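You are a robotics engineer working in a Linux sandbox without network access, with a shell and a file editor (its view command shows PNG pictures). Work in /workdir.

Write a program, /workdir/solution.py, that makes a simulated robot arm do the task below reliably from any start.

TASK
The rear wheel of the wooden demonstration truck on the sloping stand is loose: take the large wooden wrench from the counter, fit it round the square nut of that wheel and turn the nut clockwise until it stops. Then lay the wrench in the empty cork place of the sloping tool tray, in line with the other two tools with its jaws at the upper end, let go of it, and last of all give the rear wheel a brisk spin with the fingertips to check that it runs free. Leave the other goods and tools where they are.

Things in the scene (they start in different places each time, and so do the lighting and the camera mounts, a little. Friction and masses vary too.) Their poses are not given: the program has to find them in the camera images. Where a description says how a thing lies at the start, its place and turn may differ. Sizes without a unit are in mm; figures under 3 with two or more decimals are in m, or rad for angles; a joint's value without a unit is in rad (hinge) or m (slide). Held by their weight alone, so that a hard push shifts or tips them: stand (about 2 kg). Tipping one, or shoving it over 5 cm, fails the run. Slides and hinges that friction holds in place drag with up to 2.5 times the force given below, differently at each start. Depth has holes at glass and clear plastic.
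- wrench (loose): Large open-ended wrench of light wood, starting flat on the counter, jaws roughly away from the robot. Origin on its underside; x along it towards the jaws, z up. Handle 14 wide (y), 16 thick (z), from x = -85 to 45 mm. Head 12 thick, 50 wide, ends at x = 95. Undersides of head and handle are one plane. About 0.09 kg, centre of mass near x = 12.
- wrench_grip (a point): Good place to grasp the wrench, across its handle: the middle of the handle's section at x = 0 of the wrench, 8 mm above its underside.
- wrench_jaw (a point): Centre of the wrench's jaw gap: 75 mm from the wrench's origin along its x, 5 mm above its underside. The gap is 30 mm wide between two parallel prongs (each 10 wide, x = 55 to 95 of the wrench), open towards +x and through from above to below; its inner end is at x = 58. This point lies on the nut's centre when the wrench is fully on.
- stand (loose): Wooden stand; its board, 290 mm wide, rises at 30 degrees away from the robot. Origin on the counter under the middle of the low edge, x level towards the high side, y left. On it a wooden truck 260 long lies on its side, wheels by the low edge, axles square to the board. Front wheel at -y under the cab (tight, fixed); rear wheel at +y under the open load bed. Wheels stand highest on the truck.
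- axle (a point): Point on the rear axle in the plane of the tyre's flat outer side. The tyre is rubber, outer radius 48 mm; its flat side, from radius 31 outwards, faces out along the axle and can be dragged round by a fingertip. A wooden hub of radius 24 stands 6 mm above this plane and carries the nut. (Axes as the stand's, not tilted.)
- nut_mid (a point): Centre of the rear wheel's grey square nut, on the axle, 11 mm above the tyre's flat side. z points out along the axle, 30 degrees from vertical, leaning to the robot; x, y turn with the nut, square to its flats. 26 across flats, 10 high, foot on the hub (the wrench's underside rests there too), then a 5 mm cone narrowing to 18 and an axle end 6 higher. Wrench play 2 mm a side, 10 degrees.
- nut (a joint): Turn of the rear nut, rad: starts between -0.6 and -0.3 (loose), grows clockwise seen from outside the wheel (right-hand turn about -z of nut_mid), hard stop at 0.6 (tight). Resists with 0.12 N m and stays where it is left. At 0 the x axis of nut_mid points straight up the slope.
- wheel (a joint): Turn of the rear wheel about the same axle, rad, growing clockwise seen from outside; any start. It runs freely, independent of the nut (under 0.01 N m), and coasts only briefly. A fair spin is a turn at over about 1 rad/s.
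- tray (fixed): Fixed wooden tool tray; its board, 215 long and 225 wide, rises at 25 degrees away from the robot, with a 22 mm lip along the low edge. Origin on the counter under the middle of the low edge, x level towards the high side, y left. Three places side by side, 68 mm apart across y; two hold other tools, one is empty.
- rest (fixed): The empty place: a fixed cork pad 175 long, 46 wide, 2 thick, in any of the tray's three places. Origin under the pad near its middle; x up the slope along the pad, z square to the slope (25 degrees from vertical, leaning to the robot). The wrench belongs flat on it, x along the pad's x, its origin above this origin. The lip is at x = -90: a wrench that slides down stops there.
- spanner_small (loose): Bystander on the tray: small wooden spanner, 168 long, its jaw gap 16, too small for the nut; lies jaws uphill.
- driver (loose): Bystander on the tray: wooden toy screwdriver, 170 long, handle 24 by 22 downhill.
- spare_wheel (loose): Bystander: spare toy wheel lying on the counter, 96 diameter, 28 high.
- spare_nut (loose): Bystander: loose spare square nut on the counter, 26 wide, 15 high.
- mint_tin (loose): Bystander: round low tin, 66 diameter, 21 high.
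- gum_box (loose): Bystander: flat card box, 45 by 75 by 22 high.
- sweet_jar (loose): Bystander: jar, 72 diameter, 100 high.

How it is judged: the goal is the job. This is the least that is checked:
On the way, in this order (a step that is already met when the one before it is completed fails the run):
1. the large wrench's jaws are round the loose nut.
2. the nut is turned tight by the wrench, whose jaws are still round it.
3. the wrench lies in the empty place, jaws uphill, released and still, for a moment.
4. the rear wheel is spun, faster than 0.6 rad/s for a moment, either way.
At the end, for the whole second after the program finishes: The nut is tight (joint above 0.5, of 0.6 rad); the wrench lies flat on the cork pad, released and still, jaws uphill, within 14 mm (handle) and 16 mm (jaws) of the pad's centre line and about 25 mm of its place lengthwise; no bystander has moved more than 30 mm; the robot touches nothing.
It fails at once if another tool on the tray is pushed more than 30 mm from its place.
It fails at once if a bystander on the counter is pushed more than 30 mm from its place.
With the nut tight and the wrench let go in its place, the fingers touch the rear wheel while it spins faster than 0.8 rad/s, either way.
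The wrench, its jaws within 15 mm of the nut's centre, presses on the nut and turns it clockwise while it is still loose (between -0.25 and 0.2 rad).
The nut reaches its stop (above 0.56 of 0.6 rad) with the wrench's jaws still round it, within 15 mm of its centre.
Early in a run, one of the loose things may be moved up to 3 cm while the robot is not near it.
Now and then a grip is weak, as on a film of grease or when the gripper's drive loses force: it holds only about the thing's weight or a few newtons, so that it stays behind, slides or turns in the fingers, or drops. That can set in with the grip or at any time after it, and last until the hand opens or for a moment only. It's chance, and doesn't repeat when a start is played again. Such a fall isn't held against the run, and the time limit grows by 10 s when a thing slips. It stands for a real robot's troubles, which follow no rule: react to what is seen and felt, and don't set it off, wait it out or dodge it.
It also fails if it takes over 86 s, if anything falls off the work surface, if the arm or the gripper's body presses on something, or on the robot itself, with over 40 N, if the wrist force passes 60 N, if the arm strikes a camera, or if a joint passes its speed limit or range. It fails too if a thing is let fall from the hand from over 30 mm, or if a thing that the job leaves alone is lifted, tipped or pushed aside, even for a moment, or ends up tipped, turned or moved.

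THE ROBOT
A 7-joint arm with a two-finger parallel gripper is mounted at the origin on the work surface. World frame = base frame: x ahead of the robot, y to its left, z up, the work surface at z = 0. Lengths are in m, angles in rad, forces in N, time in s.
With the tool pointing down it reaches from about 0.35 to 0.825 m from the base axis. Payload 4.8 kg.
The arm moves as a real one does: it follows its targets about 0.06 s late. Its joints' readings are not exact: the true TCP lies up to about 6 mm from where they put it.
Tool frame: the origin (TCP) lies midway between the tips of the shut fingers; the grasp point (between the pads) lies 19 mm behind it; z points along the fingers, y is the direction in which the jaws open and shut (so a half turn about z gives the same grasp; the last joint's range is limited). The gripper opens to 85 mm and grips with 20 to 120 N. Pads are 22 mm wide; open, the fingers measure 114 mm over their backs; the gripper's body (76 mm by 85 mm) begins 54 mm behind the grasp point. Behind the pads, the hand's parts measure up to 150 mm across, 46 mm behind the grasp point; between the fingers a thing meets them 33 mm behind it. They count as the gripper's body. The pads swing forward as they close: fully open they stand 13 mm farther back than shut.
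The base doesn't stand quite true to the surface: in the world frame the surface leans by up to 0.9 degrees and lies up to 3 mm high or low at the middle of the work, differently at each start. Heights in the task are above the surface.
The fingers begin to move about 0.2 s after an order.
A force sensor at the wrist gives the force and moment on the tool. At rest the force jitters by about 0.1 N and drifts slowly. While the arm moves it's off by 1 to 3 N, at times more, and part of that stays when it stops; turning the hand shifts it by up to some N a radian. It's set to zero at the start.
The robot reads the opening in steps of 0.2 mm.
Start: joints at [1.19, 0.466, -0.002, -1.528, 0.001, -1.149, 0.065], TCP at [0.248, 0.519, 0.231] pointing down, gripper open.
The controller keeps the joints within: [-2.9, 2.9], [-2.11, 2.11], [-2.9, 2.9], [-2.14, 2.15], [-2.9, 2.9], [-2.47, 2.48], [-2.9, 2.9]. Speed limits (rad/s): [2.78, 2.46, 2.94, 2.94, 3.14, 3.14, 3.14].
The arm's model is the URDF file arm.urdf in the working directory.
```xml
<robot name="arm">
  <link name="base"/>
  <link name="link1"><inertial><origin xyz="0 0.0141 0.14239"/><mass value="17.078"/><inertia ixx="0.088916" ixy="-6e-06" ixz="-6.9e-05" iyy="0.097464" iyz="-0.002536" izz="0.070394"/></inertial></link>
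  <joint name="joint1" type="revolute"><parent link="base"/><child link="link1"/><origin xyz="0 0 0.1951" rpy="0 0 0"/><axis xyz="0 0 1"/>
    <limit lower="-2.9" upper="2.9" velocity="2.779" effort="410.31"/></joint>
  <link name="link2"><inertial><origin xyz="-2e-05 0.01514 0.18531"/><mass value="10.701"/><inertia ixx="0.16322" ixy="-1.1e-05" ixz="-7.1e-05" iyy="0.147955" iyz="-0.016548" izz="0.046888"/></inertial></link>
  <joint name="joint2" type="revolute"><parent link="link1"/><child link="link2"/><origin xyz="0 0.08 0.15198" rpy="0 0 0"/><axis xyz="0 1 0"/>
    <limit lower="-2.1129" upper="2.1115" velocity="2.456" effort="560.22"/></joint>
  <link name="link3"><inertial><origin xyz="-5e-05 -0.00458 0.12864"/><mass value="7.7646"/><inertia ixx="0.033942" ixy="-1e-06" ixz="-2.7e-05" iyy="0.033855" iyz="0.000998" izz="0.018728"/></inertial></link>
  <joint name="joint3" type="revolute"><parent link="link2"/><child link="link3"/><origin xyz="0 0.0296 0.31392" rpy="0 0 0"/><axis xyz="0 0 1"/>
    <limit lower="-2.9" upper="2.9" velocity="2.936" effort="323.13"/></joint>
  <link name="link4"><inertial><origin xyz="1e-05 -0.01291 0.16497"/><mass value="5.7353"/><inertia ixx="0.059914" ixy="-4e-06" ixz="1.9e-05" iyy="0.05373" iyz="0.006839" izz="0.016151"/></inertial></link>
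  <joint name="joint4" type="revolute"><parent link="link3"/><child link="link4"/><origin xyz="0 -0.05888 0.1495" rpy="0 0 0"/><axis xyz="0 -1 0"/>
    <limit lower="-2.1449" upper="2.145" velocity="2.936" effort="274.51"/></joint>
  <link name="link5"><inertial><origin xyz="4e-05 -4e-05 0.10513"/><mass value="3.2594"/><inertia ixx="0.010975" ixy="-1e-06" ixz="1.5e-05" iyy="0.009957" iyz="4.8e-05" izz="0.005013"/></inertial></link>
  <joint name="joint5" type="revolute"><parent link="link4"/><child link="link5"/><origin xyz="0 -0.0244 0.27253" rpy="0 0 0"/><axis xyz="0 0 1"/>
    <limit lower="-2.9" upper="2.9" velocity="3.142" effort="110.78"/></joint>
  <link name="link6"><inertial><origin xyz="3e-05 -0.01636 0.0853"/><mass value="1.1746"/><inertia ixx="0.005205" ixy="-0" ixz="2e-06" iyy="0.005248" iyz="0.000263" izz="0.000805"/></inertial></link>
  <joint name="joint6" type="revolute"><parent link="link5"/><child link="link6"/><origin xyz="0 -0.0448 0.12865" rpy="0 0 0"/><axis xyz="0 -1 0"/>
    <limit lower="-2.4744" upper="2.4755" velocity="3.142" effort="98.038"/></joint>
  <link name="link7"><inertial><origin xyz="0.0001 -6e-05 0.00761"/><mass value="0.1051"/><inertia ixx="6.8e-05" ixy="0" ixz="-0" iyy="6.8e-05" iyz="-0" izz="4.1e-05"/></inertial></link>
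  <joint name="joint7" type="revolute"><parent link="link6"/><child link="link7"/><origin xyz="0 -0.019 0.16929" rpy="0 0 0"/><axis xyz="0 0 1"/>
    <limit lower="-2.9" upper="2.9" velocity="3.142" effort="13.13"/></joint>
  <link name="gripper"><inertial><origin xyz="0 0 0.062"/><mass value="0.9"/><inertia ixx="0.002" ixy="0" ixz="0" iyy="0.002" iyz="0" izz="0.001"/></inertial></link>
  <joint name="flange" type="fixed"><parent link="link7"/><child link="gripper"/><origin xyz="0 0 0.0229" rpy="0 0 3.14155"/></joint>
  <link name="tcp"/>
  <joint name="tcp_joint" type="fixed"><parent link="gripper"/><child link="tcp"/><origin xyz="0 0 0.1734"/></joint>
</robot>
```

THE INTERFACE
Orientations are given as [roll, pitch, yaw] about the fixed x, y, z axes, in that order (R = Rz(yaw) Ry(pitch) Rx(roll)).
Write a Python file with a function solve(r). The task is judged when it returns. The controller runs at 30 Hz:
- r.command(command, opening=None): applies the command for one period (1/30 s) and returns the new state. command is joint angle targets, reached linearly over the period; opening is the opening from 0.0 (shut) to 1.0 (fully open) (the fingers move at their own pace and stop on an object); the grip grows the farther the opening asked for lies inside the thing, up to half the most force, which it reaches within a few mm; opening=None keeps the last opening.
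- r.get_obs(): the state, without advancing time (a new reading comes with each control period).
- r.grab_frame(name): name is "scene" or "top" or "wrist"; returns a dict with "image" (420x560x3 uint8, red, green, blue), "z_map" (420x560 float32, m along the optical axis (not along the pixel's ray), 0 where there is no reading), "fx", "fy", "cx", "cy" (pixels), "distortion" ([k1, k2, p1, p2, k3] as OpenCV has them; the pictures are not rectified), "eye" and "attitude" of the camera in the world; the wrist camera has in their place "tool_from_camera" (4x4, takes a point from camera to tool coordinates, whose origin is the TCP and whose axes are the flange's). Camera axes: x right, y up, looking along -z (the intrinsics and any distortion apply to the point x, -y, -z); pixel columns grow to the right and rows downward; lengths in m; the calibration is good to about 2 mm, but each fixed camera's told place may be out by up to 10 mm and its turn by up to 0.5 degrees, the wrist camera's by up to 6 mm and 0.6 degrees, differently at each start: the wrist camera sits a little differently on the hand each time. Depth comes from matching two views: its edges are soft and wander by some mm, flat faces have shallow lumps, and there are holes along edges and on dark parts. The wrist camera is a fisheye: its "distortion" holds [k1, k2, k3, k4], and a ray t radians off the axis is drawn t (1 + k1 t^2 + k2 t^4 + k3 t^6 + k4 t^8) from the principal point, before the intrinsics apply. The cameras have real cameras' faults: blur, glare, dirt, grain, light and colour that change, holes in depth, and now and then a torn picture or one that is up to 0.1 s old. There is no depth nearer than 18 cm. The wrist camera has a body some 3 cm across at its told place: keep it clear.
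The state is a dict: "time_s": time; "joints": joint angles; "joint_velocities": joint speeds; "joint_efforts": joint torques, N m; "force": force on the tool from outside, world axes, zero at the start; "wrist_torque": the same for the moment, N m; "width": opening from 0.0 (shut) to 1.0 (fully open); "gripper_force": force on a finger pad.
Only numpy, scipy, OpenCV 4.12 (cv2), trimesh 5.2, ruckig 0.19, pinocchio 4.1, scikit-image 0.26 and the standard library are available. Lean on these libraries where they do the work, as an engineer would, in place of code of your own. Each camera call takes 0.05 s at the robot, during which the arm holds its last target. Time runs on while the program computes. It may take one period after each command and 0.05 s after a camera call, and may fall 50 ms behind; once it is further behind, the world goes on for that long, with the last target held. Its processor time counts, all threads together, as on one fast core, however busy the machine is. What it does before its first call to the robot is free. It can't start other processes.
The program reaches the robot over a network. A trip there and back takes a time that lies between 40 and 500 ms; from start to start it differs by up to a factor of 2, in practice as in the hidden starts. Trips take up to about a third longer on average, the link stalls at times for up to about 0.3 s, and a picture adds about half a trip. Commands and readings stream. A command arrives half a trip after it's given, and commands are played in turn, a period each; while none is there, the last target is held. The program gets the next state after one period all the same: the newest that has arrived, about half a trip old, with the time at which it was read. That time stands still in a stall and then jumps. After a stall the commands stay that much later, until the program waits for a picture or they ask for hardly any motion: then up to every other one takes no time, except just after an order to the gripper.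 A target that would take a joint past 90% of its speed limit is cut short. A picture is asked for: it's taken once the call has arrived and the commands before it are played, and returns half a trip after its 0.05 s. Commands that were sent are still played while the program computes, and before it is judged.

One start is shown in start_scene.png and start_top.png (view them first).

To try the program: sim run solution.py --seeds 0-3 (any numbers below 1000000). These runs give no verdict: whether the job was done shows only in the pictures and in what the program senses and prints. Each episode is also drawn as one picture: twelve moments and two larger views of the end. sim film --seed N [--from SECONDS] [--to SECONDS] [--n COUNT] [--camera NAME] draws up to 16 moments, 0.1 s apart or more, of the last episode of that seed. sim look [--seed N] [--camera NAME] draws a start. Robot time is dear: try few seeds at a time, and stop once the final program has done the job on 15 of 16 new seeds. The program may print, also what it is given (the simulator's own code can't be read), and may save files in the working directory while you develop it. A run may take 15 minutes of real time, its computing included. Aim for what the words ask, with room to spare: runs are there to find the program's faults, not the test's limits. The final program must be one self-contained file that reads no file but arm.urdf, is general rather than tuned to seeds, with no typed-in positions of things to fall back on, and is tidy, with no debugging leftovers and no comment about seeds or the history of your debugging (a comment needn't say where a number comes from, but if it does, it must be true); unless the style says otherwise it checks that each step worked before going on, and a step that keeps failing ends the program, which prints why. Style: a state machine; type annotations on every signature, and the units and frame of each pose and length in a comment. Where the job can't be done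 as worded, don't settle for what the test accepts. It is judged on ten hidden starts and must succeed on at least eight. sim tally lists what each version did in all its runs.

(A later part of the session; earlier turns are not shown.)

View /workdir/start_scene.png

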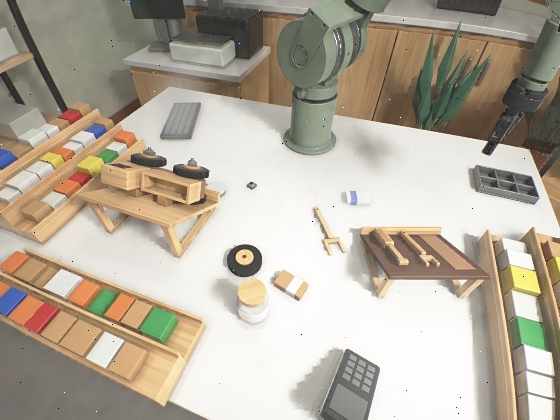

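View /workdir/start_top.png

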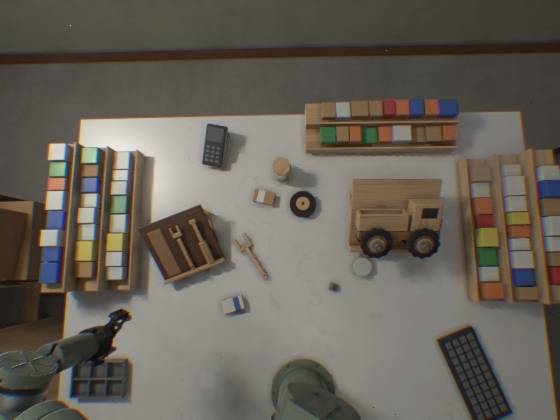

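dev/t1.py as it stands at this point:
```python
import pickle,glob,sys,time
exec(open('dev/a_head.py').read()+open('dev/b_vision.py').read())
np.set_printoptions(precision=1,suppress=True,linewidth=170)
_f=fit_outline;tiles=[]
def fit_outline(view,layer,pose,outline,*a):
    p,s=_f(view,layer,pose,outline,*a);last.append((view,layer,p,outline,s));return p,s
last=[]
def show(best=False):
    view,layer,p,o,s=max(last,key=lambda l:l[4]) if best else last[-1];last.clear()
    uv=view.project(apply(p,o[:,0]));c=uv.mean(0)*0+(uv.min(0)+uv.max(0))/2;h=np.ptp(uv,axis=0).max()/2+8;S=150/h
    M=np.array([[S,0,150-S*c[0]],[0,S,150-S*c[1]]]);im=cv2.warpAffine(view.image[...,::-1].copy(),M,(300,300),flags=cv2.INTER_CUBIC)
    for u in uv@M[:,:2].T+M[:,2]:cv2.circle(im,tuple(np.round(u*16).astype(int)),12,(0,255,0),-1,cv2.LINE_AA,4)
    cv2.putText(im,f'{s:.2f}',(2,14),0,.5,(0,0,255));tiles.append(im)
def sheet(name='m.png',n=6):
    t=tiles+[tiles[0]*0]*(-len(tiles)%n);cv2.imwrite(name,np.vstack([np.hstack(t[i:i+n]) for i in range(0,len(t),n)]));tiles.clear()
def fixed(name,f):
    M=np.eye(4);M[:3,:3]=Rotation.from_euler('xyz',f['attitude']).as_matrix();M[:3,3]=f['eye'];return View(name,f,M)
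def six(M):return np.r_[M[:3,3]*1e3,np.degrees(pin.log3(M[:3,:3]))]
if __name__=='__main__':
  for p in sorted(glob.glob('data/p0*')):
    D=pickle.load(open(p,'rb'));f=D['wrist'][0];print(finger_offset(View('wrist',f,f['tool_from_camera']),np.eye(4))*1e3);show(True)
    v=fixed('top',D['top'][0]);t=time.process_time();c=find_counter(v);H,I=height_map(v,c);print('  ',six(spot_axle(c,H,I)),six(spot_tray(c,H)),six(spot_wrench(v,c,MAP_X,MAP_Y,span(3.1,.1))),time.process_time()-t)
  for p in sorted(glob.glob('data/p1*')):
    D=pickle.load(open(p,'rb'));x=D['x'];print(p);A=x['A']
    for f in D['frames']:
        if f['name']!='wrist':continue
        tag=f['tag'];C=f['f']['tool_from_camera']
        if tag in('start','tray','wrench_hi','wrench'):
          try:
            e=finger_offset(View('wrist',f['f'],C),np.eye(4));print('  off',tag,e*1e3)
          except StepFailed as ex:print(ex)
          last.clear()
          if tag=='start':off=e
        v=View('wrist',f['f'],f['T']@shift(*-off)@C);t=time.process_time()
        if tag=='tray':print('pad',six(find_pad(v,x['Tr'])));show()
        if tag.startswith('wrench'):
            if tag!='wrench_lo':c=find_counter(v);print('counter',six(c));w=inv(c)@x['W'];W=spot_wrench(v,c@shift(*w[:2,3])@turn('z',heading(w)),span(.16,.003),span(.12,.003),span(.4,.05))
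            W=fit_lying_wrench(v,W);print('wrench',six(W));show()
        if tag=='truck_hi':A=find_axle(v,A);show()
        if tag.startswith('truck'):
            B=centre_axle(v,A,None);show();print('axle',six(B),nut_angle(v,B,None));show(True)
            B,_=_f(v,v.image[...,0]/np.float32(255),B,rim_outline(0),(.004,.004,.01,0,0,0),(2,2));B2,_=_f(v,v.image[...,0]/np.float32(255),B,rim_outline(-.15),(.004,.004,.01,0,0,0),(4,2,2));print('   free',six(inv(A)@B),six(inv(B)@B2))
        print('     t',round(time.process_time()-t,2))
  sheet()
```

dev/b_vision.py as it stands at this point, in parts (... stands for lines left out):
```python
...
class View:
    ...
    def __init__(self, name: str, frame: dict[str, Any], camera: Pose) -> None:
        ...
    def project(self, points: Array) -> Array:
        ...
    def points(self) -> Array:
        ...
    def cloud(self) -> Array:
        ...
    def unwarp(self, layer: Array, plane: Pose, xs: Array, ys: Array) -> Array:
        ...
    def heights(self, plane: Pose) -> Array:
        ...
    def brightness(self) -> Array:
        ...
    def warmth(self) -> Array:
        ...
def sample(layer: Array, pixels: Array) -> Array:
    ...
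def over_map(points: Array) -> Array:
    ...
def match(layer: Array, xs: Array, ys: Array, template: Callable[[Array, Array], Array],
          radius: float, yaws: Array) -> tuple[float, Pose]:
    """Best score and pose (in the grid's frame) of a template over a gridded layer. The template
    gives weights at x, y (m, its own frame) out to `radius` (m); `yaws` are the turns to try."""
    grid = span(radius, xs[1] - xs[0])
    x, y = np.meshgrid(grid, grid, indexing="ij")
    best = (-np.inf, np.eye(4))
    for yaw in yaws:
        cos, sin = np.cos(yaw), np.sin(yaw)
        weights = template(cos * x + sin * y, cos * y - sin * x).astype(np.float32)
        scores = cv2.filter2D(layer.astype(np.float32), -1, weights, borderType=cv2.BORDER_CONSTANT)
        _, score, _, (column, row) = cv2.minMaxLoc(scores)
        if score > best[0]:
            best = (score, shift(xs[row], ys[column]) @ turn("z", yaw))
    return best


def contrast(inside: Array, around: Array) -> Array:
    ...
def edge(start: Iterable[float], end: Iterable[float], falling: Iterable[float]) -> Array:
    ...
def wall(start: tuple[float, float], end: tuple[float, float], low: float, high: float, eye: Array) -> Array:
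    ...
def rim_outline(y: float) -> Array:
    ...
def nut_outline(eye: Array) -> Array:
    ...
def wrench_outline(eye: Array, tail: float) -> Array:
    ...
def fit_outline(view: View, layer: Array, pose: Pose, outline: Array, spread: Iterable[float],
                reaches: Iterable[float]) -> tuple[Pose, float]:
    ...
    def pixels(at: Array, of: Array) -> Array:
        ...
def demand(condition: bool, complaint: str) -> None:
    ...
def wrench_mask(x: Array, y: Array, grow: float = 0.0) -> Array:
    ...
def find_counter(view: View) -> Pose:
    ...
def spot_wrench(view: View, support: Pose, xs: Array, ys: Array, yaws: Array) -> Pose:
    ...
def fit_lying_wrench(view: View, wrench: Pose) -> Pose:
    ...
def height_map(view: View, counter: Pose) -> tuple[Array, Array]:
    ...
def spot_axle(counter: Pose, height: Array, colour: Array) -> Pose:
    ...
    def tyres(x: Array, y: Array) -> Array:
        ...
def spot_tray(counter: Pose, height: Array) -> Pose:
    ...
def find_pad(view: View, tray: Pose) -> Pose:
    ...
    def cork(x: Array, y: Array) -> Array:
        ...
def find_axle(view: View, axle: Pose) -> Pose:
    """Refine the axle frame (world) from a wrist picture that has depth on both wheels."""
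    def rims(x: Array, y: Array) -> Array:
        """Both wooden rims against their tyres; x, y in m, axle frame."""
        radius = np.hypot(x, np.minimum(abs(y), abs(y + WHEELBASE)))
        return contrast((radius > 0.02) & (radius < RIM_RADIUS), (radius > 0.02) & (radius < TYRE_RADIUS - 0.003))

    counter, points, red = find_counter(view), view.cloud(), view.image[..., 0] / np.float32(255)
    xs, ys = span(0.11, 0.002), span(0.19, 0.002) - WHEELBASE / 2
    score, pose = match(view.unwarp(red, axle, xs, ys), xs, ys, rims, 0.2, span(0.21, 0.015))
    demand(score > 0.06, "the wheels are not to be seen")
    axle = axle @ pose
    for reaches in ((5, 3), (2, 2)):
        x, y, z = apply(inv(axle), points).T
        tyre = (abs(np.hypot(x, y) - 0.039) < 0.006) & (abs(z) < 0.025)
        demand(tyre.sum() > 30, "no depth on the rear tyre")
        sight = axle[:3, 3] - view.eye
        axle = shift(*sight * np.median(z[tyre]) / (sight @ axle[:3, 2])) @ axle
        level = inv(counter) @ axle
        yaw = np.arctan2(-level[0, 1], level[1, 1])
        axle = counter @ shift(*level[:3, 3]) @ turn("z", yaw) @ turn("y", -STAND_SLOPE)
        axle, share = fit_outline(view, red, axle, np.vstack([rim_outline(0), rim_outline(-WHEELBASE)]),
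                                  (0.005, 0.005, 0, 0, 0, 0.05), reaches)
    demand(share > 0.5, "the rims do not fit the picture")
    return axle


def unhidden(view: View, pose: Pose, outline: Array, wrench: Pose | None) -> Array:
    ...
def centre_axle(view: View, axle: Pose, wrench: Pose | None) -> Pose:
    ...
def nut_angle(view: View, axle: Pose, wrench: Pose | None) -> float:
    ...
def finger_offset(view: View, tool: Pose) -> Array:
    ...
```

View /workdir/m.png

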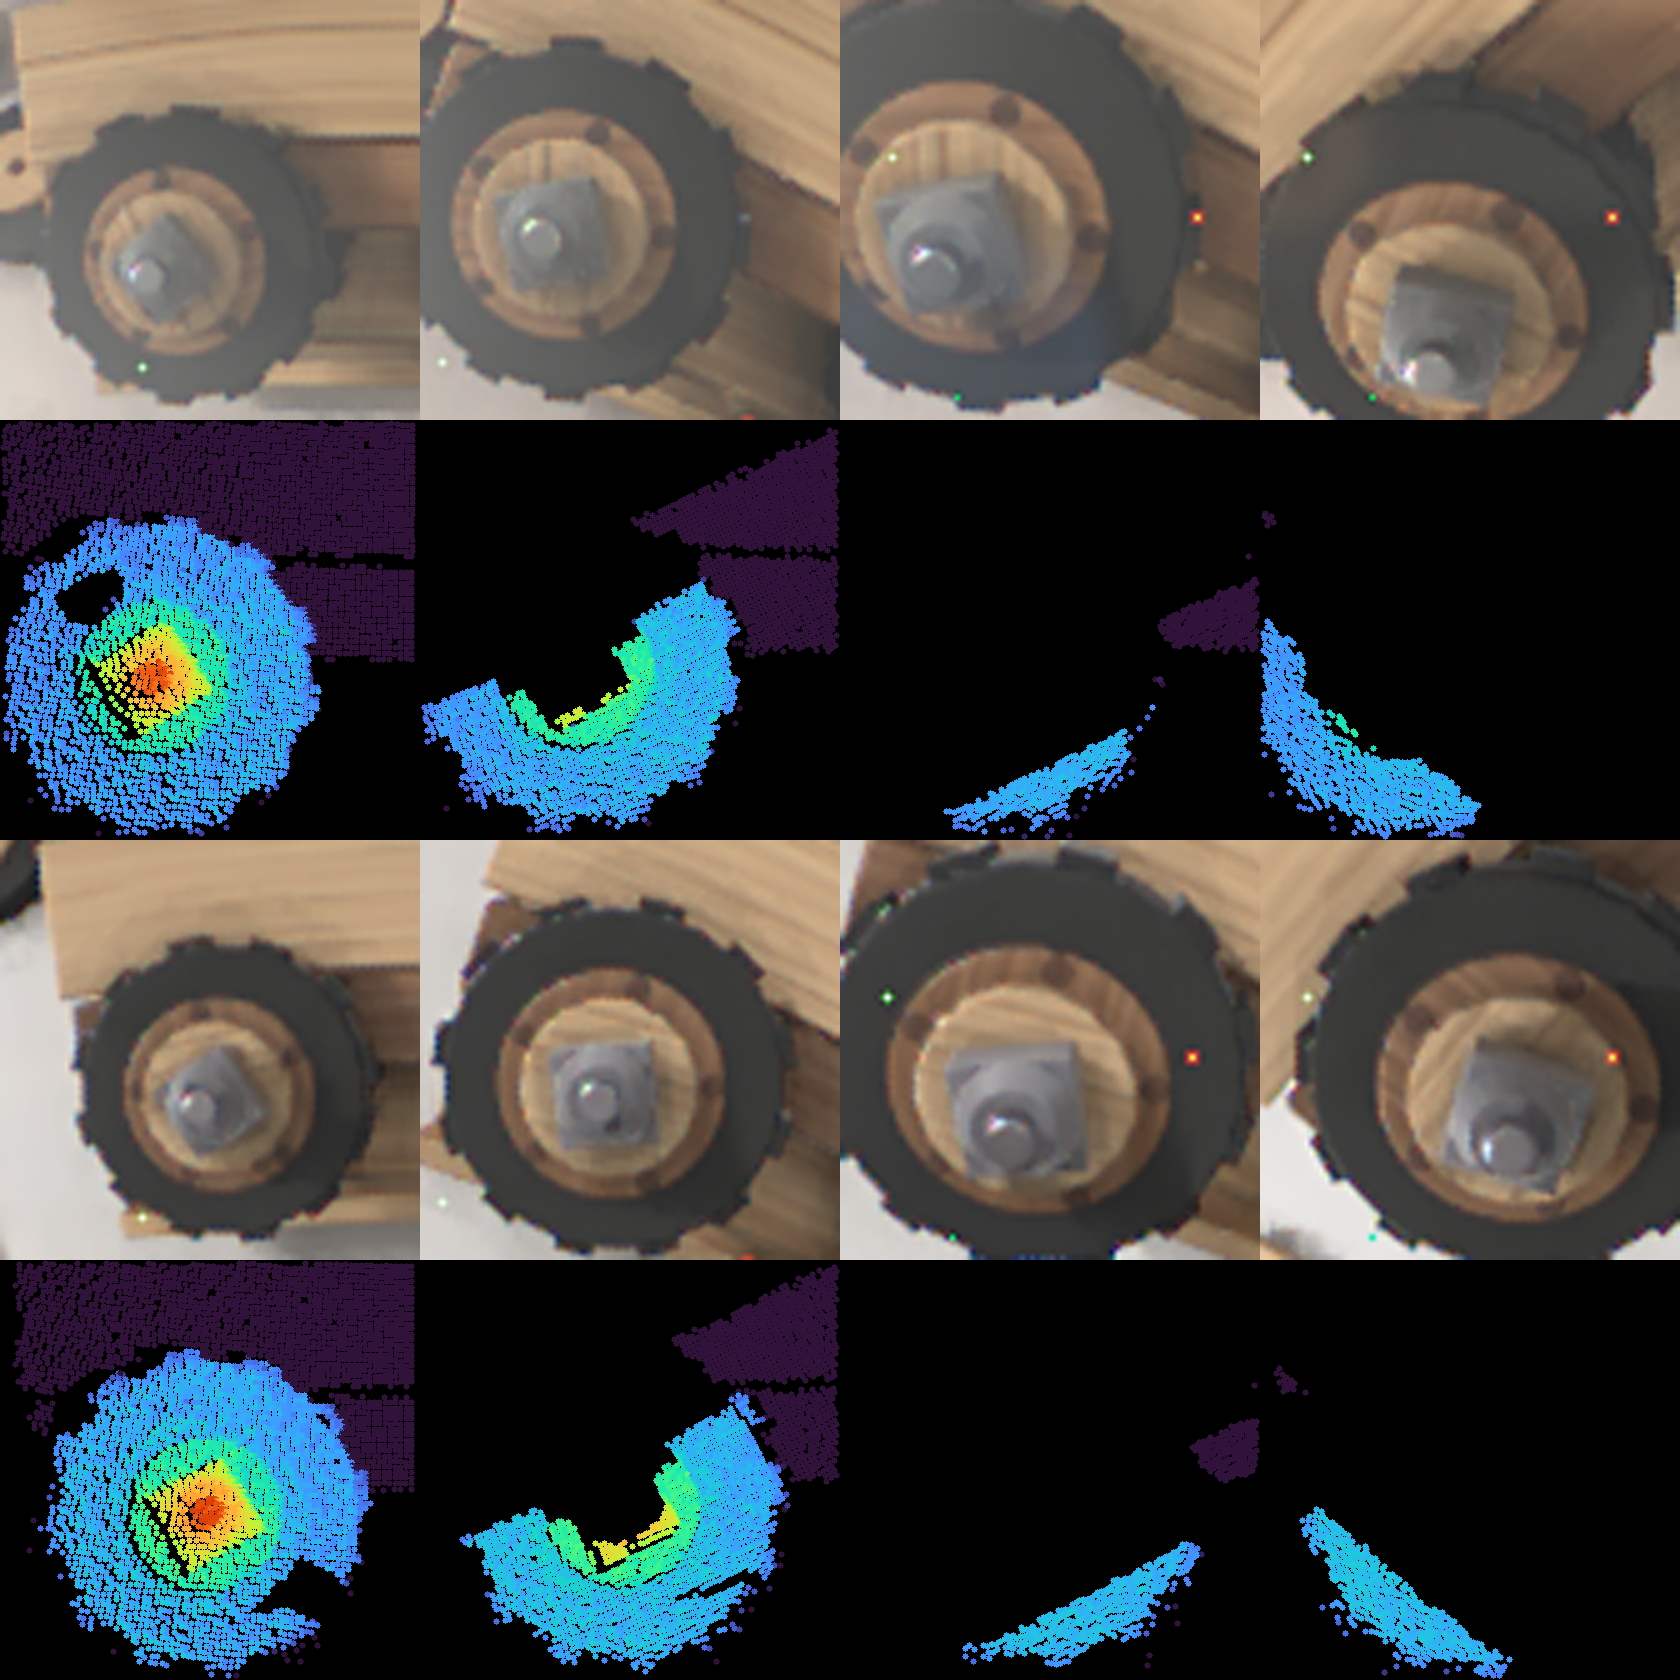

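```bash
cd /workdir; sed -i 's/^_f=fit_outline;tiles=\[\]/_f=fit_outline;tiles=[]\ndef demand(c,m):\n    if not c:print("FAIL",m)/' dev/t1.py; python3 dev/t1.py | tail -62
```

View /workdir/m.png

```text
counter [ 0.  -0.   6.   0.1  0.5  0. ]
wrench [514.2 139.    1.8   0.1   0.5  10. ]
     t 0.09
wrench [513.2 138.    1.8   0.1   0.5  10. ]
     t 0.02
data/p1_1799216984.539.pkl
  off start [-3.7  1.8 -0.5]
     t 0.0
  off tray [-3.6  1.8 -0.6]
pad [477.5 316.9  71.4   1.7 -25.4   6.4]
     t 0.11
FAIL the fingers do not fit the picture
  off wrench_hi [-5.6  1.8 -0.4]
counter [ 0.   0.  -1.6  0.  -0.1 -0. ]
wrench [452.1  -2.9  -0.7   0.1  -0.1 -34.4]
     t 0.08
  off wrench [-3.4  1.9 -0.8]
counter [ 0.   0.  -1.5  0.1 -0.2 -0. ]
wrench [453.2  -3.1   0.5   0.2  -0.2 -34.3]
     t 0.09
wrench [452.5  -2.9   0.5   0.2  -0.2 -33.9]
     t 0.02
FAIL the rims do not fit the picture
FAIL the rear rim does not fit the picture
FAIL the nut's outline does not fit the picture
axle [ 469.3 -295.5  111.1   -1.3  -30.    -3. ] -0.6000000000000001
   free [ 1.7 -4.5  2.1  0.  -0.  -0. ] [ 3.7 -3.1 10.3  0.  -0.  -0. ]
     t 0.28
FAIL the rear rim does not fit the picture
FAIL the nut's outline does not fit the picture
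axle [ 472.9 -289.8  113.    -1.3  -30.    -3. ] -0.6000000000000001
   free [ 4.6  4.  -1.9  0.  -0.  -0. ] [-0.1  0.8 -2.9  0.  -0.  -0. ]
     t 0.07
FAIL the rear rim does not fit the picture
FAIL the nut's outline does not fit the picture
axle [ 470.5 -299.9  112.    -1.3  -30.    -3. ] 0.1957303666629111
   free [ 0.9 -8.4 -2.3  0.  -0.  -0. ] [-3.9  2.3 -3.   0.  -0.  -0. ]
     t 0.07
FAIL the rear rim does not fit the picture
FAIL the nut's outline does not fit the picture
axle [ 470.4 -297.3  111.9   -1.3  -30.    -3. ] -0.6000000000000001
   free [ 1.1 -5.4 -2.5  0.  -0.  -0. ] [ 3.2 -1.7  1.   0.  -0.  -0. ]
     t 0.07
data/p1_1799216984.807.pkl
  off start [ 0.3  1.  -4.1]
     t 0.0
  off tray [ 0.4  1.1 -4.3]
pad [437.7 458.3  66.7   2.9 -25.9   8.8]
     t 0.15
  off wrench_hi [ 0.9  1.1 -4. ]
counter [ 0.   0.  -8.3  0.1 -0.8  0. ]
wrench [569.   79.4  -0.7  -0.1  -0.8  31.1]
     t 0.1
  off wrench [-0.2  1.1 -4.5]
counter [-0.  -0.  -8.9  0.2 -0.9  0. ]
wrench [550.5  80.6   0.1  -0.   -0.9  31.1]
     t 0.08
wrench [550.   80.6   0.1  -0.   -0.9  30.8]
     t 0.02
FAIL no depth on the rear tyre
FAIL no depth on the rear tyre
FAIL the rims do not fit the picture
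numpy/_core/fromnumeric.py:3860: RuntimeWarning: Mean of empty slice.
  return _methods._mean(a, axis=axis, dtype=dtype,
numpy/_core/_methods.py:144: RuntimeWarning: invalid value encountered in scalar divide
  ret = ret.dtype.type(ret / rcount)
/workdir/dev/t1.py:14: RuntimeWarning: invalid value encountered in cast
  for u in uv@M[:,:2].T+M[:,2]:cv2.circle(im,tuple(np.round(u*16).astype(int)),12,(0,255,0),-1,cv2.LINE_AA,4)
Traceback (most recent call last):
  File "/workdir/dev/t1.py", line 41, in <module>
    if tag=='truck_hi':A=find_axle(v,A);show()
                                        ~~~~^^
  File "/workdir/dev/t1.py", line 14, in show
    for u in uv@M[:,:2].T+M[:,2]:cv2.circle(im,tuple(np.round(u*16).astype(int)),12,(0,255,0),-1,cv2.LINE_AA,4)
                                 ~~~~~~~~~~^^^^^^^^^^^^^^^^^^^^^^^^^^^^^^^^^^^^^^^^^^^^^^^^^^^^^^^^^^^^^^^^^^^^
cv2.error: OpenCV(4.12.0) :-1: error: (-5:Bad argument) in function 'circle'
> Overload resolution failed:
>  - Can't parse 'center'. Sequence item with index 0 has a wrong type
>  - Can't parse 'center'. Sequence item with index 0 has a wrong type
```

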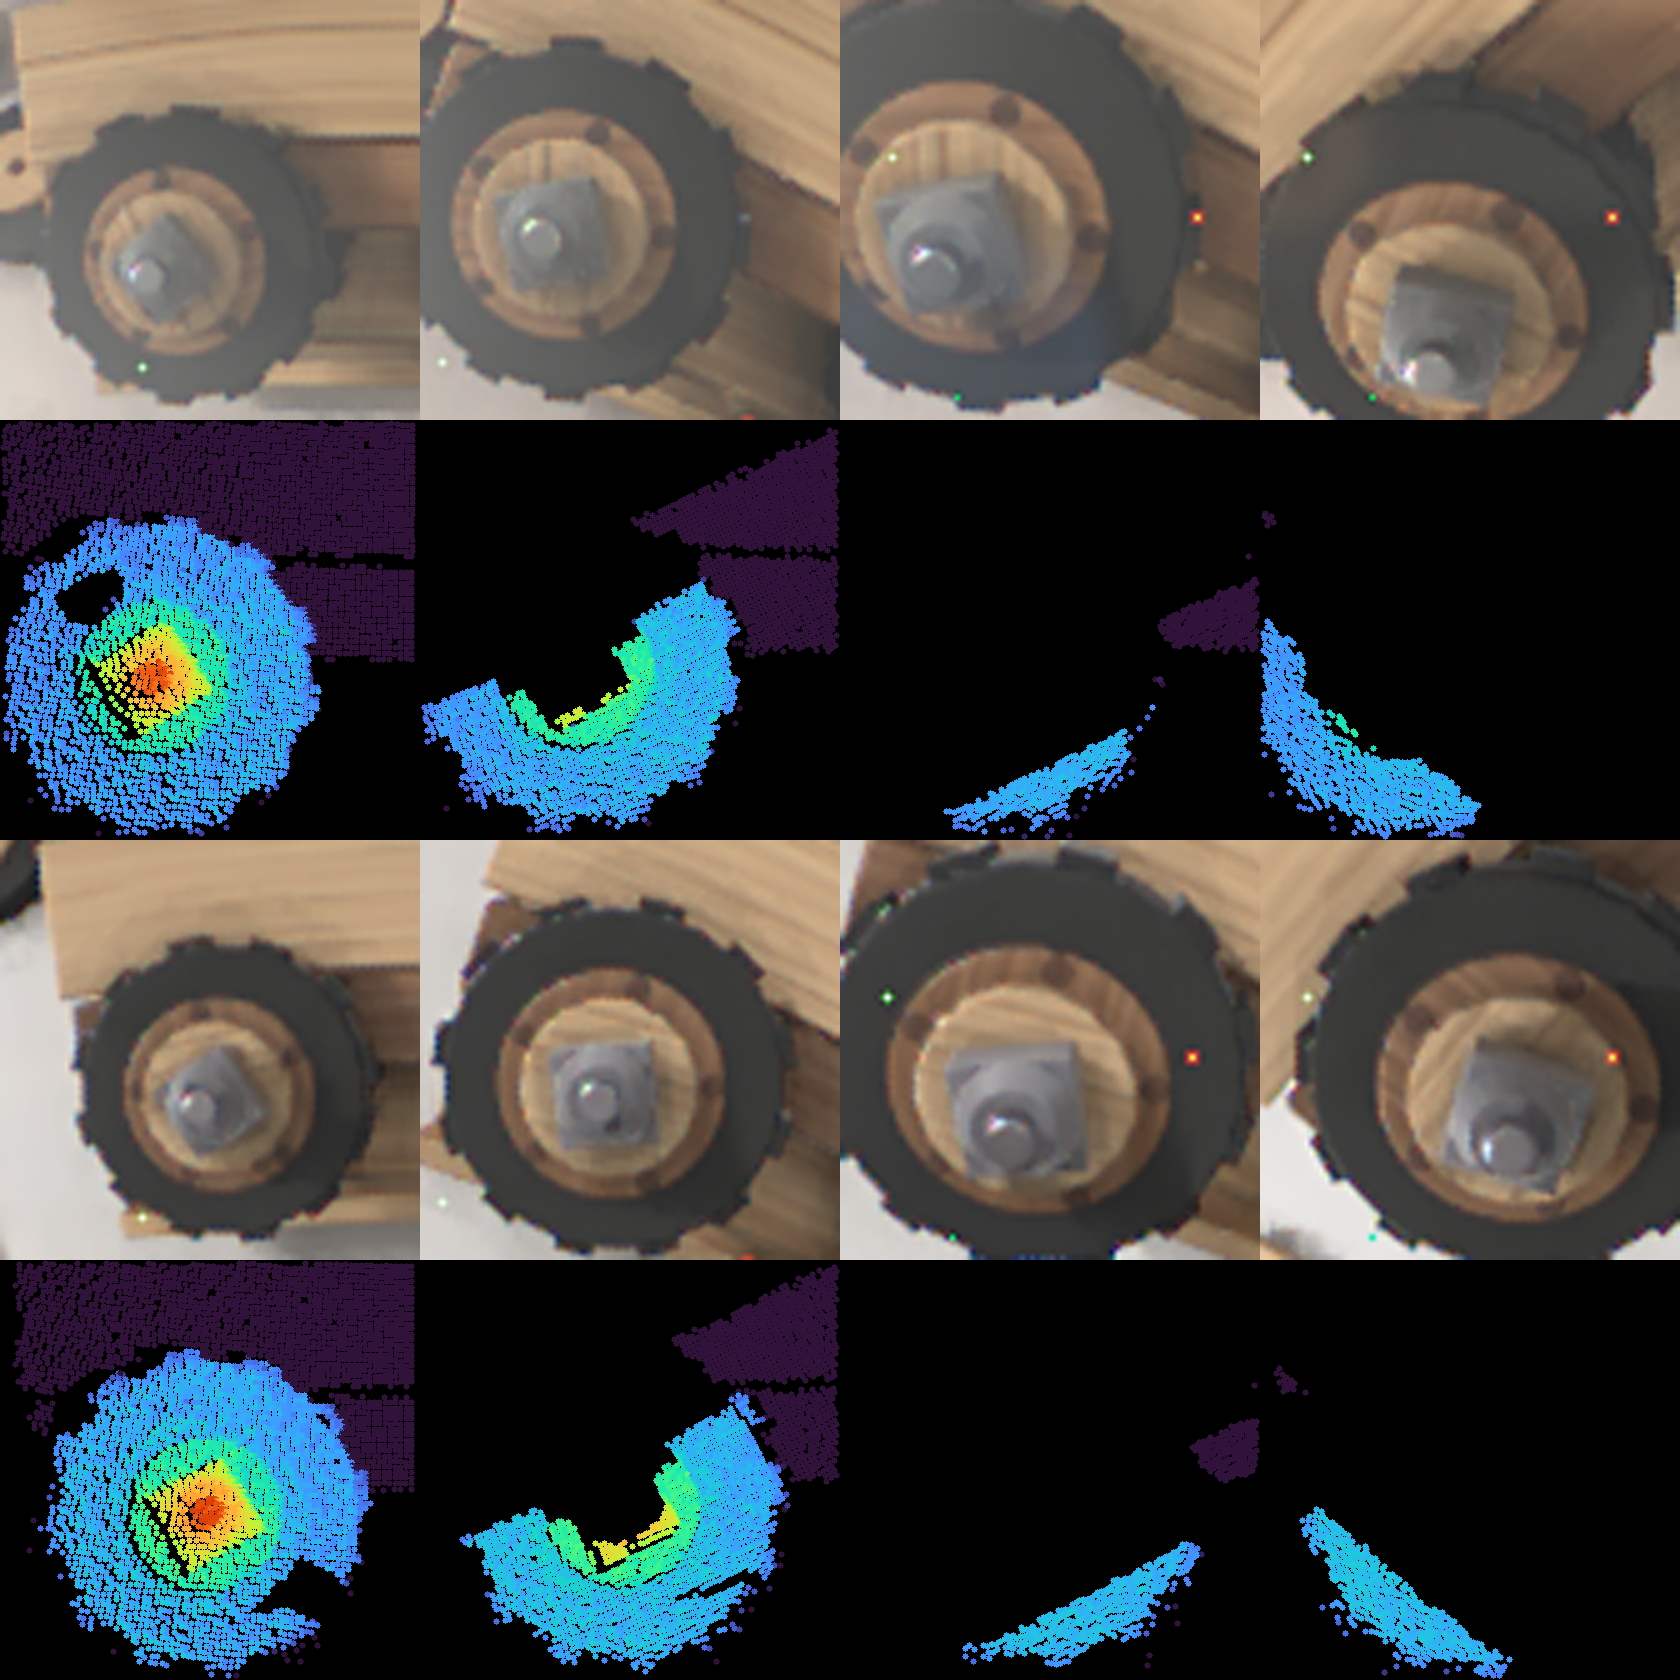

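```bash
cd /workdir; python3 - <<'E'
s=open('dev/b_vision.py').read()
s=s.replace('''          radius: float, yaws: Array) -> tuple[float, Pose]:
    """Best score and pose (in the grid's frame) of a template over a gridded layer. The template
    gives weights at x, y (m, its own frame) out to `radius` (m); `yaws` are the turns to try."""
''','''          radius: float, yaws: Array, within: float = np.inf) -> tuple[float, Pose]:
    """Best score and pose (in the grid's frame) of a template over a gridded layer.

    The template gives weights at x, y (m, its own frame) out to `radius` (m). `yaws` are the turns
    to try (rad), and `within` is how far from the grid's origin it may lie (m).
    """
    allowed = (np.hypot(xs[:, None], ys) <= within).astype(np.uint8)
''').replace("cv2.minMaxLoc(scores)","cv2.minMaxLoc(scores, allowed)")
s=s.replace("match(view.unwarp(red, axle, xs, ys), xs, ys, rims, 0.2, span(0.21, 0.015))","match(view.unwarp(view.warmth(), axle, xs, ys), xs, ys, rims, 0.2, span(0.21, 0.015), 0.06)")
open('dev/b_vision.py','w').write(s)
E
rm m.png; python3 dev/t1.py | grep -A14 -E "^axle|FAIL"
```

View /workdir/m.png

```text
FAIL the fingers do not fit the picture
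  off wrench_hi [-5.6  1.8 -0.4]
counter [ 0.   0.  -1.6  0.  -0.1 -0. ]
wrench [452.1  -2.9  -0.7   0.1  -0.1 -34.4]
     t 0.09
  off wrench [-3.4  1.9 -0.8]
counter [ 0.   0.  -1.5  0.1 -0.2 -0. ]
wrench [453.2  -3.1   0.5   0.2  -0.2 -34.3]
     t 0.09
wrench [452.5  -2.9   0.5   0.2  -0.2 -33.9]
     t 0.02
axle [ 546.8 -185.7  148.2   -1.8  -30.    -7.2] -0.6150463954195685
   free [ 0.2 -0.6  2.1  0.   0.  -0. ] [-0.1  0.9 -0.6  0.   0.  -0. ]
     t 0.3
axle [ 548.2 -185.4  148.9   -1.8  -30.    -7.2] -0.5741690178167131
   free [ 1.9  0.1  2.9  0.   0.  -0. ] [ 0.   1.2 -0.9  0.   0.  -0. ]
     t 0.07
axle [ 548.1 -184.8  148.8   -1.8  -30.    -7.2] -0.578434507759758
   free [ 2.2  0.8  2.6  0.   0.  -0. ] [ 0.   0.8 -1.1  0.   0.  -0. ]
     t 0.07
axle [ 547.6 -183.6  148.4   -1.8  -30.    -7.2] -0.588267612354097
   free [ 1.1  1.2  2.7  0.   0.  -0. ] [-0.   1.3 -0.8  0.   0.  -0. ]
     t 0.07
data/p1_1799216984.807.pkl
  off start [ 0.3  1.  -4.1]
     t 0.0
  off tray [ 0.4  1.1 -4.3]
pad [437.7 458.3  66.7   2.9 -25.9   8.8]
     t 0.13
  off wrench_hi [ 0.9  1.1 -4. ]
counter [ 0.   0.  -8.3  0.1 -0.8  0. ]
wrench [569.   79.4  -0.7  -0.1  -0.8  31.1]
     t 0.09
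  off wrench [-0.2  1.1 -4.5]
counter [-0.  -0.  -8.9  0.2 -0.9  0. ]
--
axle [552.3 -97.2 146.9   0.5 -30.6   1.4] -0.4783938041526558
   free [ 0.3 -0.7  3.3 -0.   0.  -0. ] [-0.1  1.5 -0.8 -0.   0.  -0. ]
     t 0.31
axle [553.8 -97.  147.9   0.5 -30.6   1.4] -0.4703824421519886
   free [ 2.3 -0.1  3.4 -0.   0.  -0. ] [-0.5  1.  -1.4 -0.   0.  -0. ]
     t 0.1
axle [554.1 -96.9 148.1   0.5 -30.6   1.4] -0.4879457650099465
   free [ 3.1  0.1  3.2 -0.   0.  -0. ] [-0.3  1.1 -1.1 -0.   0.  -0. ]
     t 0.08
axle [553.4 -96.4 147.7   0.5 -30.6   1.4] -0.47632298233626674
   free [ 2.   0.   2.9 -0.   0.  -0. ] [-0.4  0.9 -1.5 -0.   0.  -0. ]
     t 0.11
```

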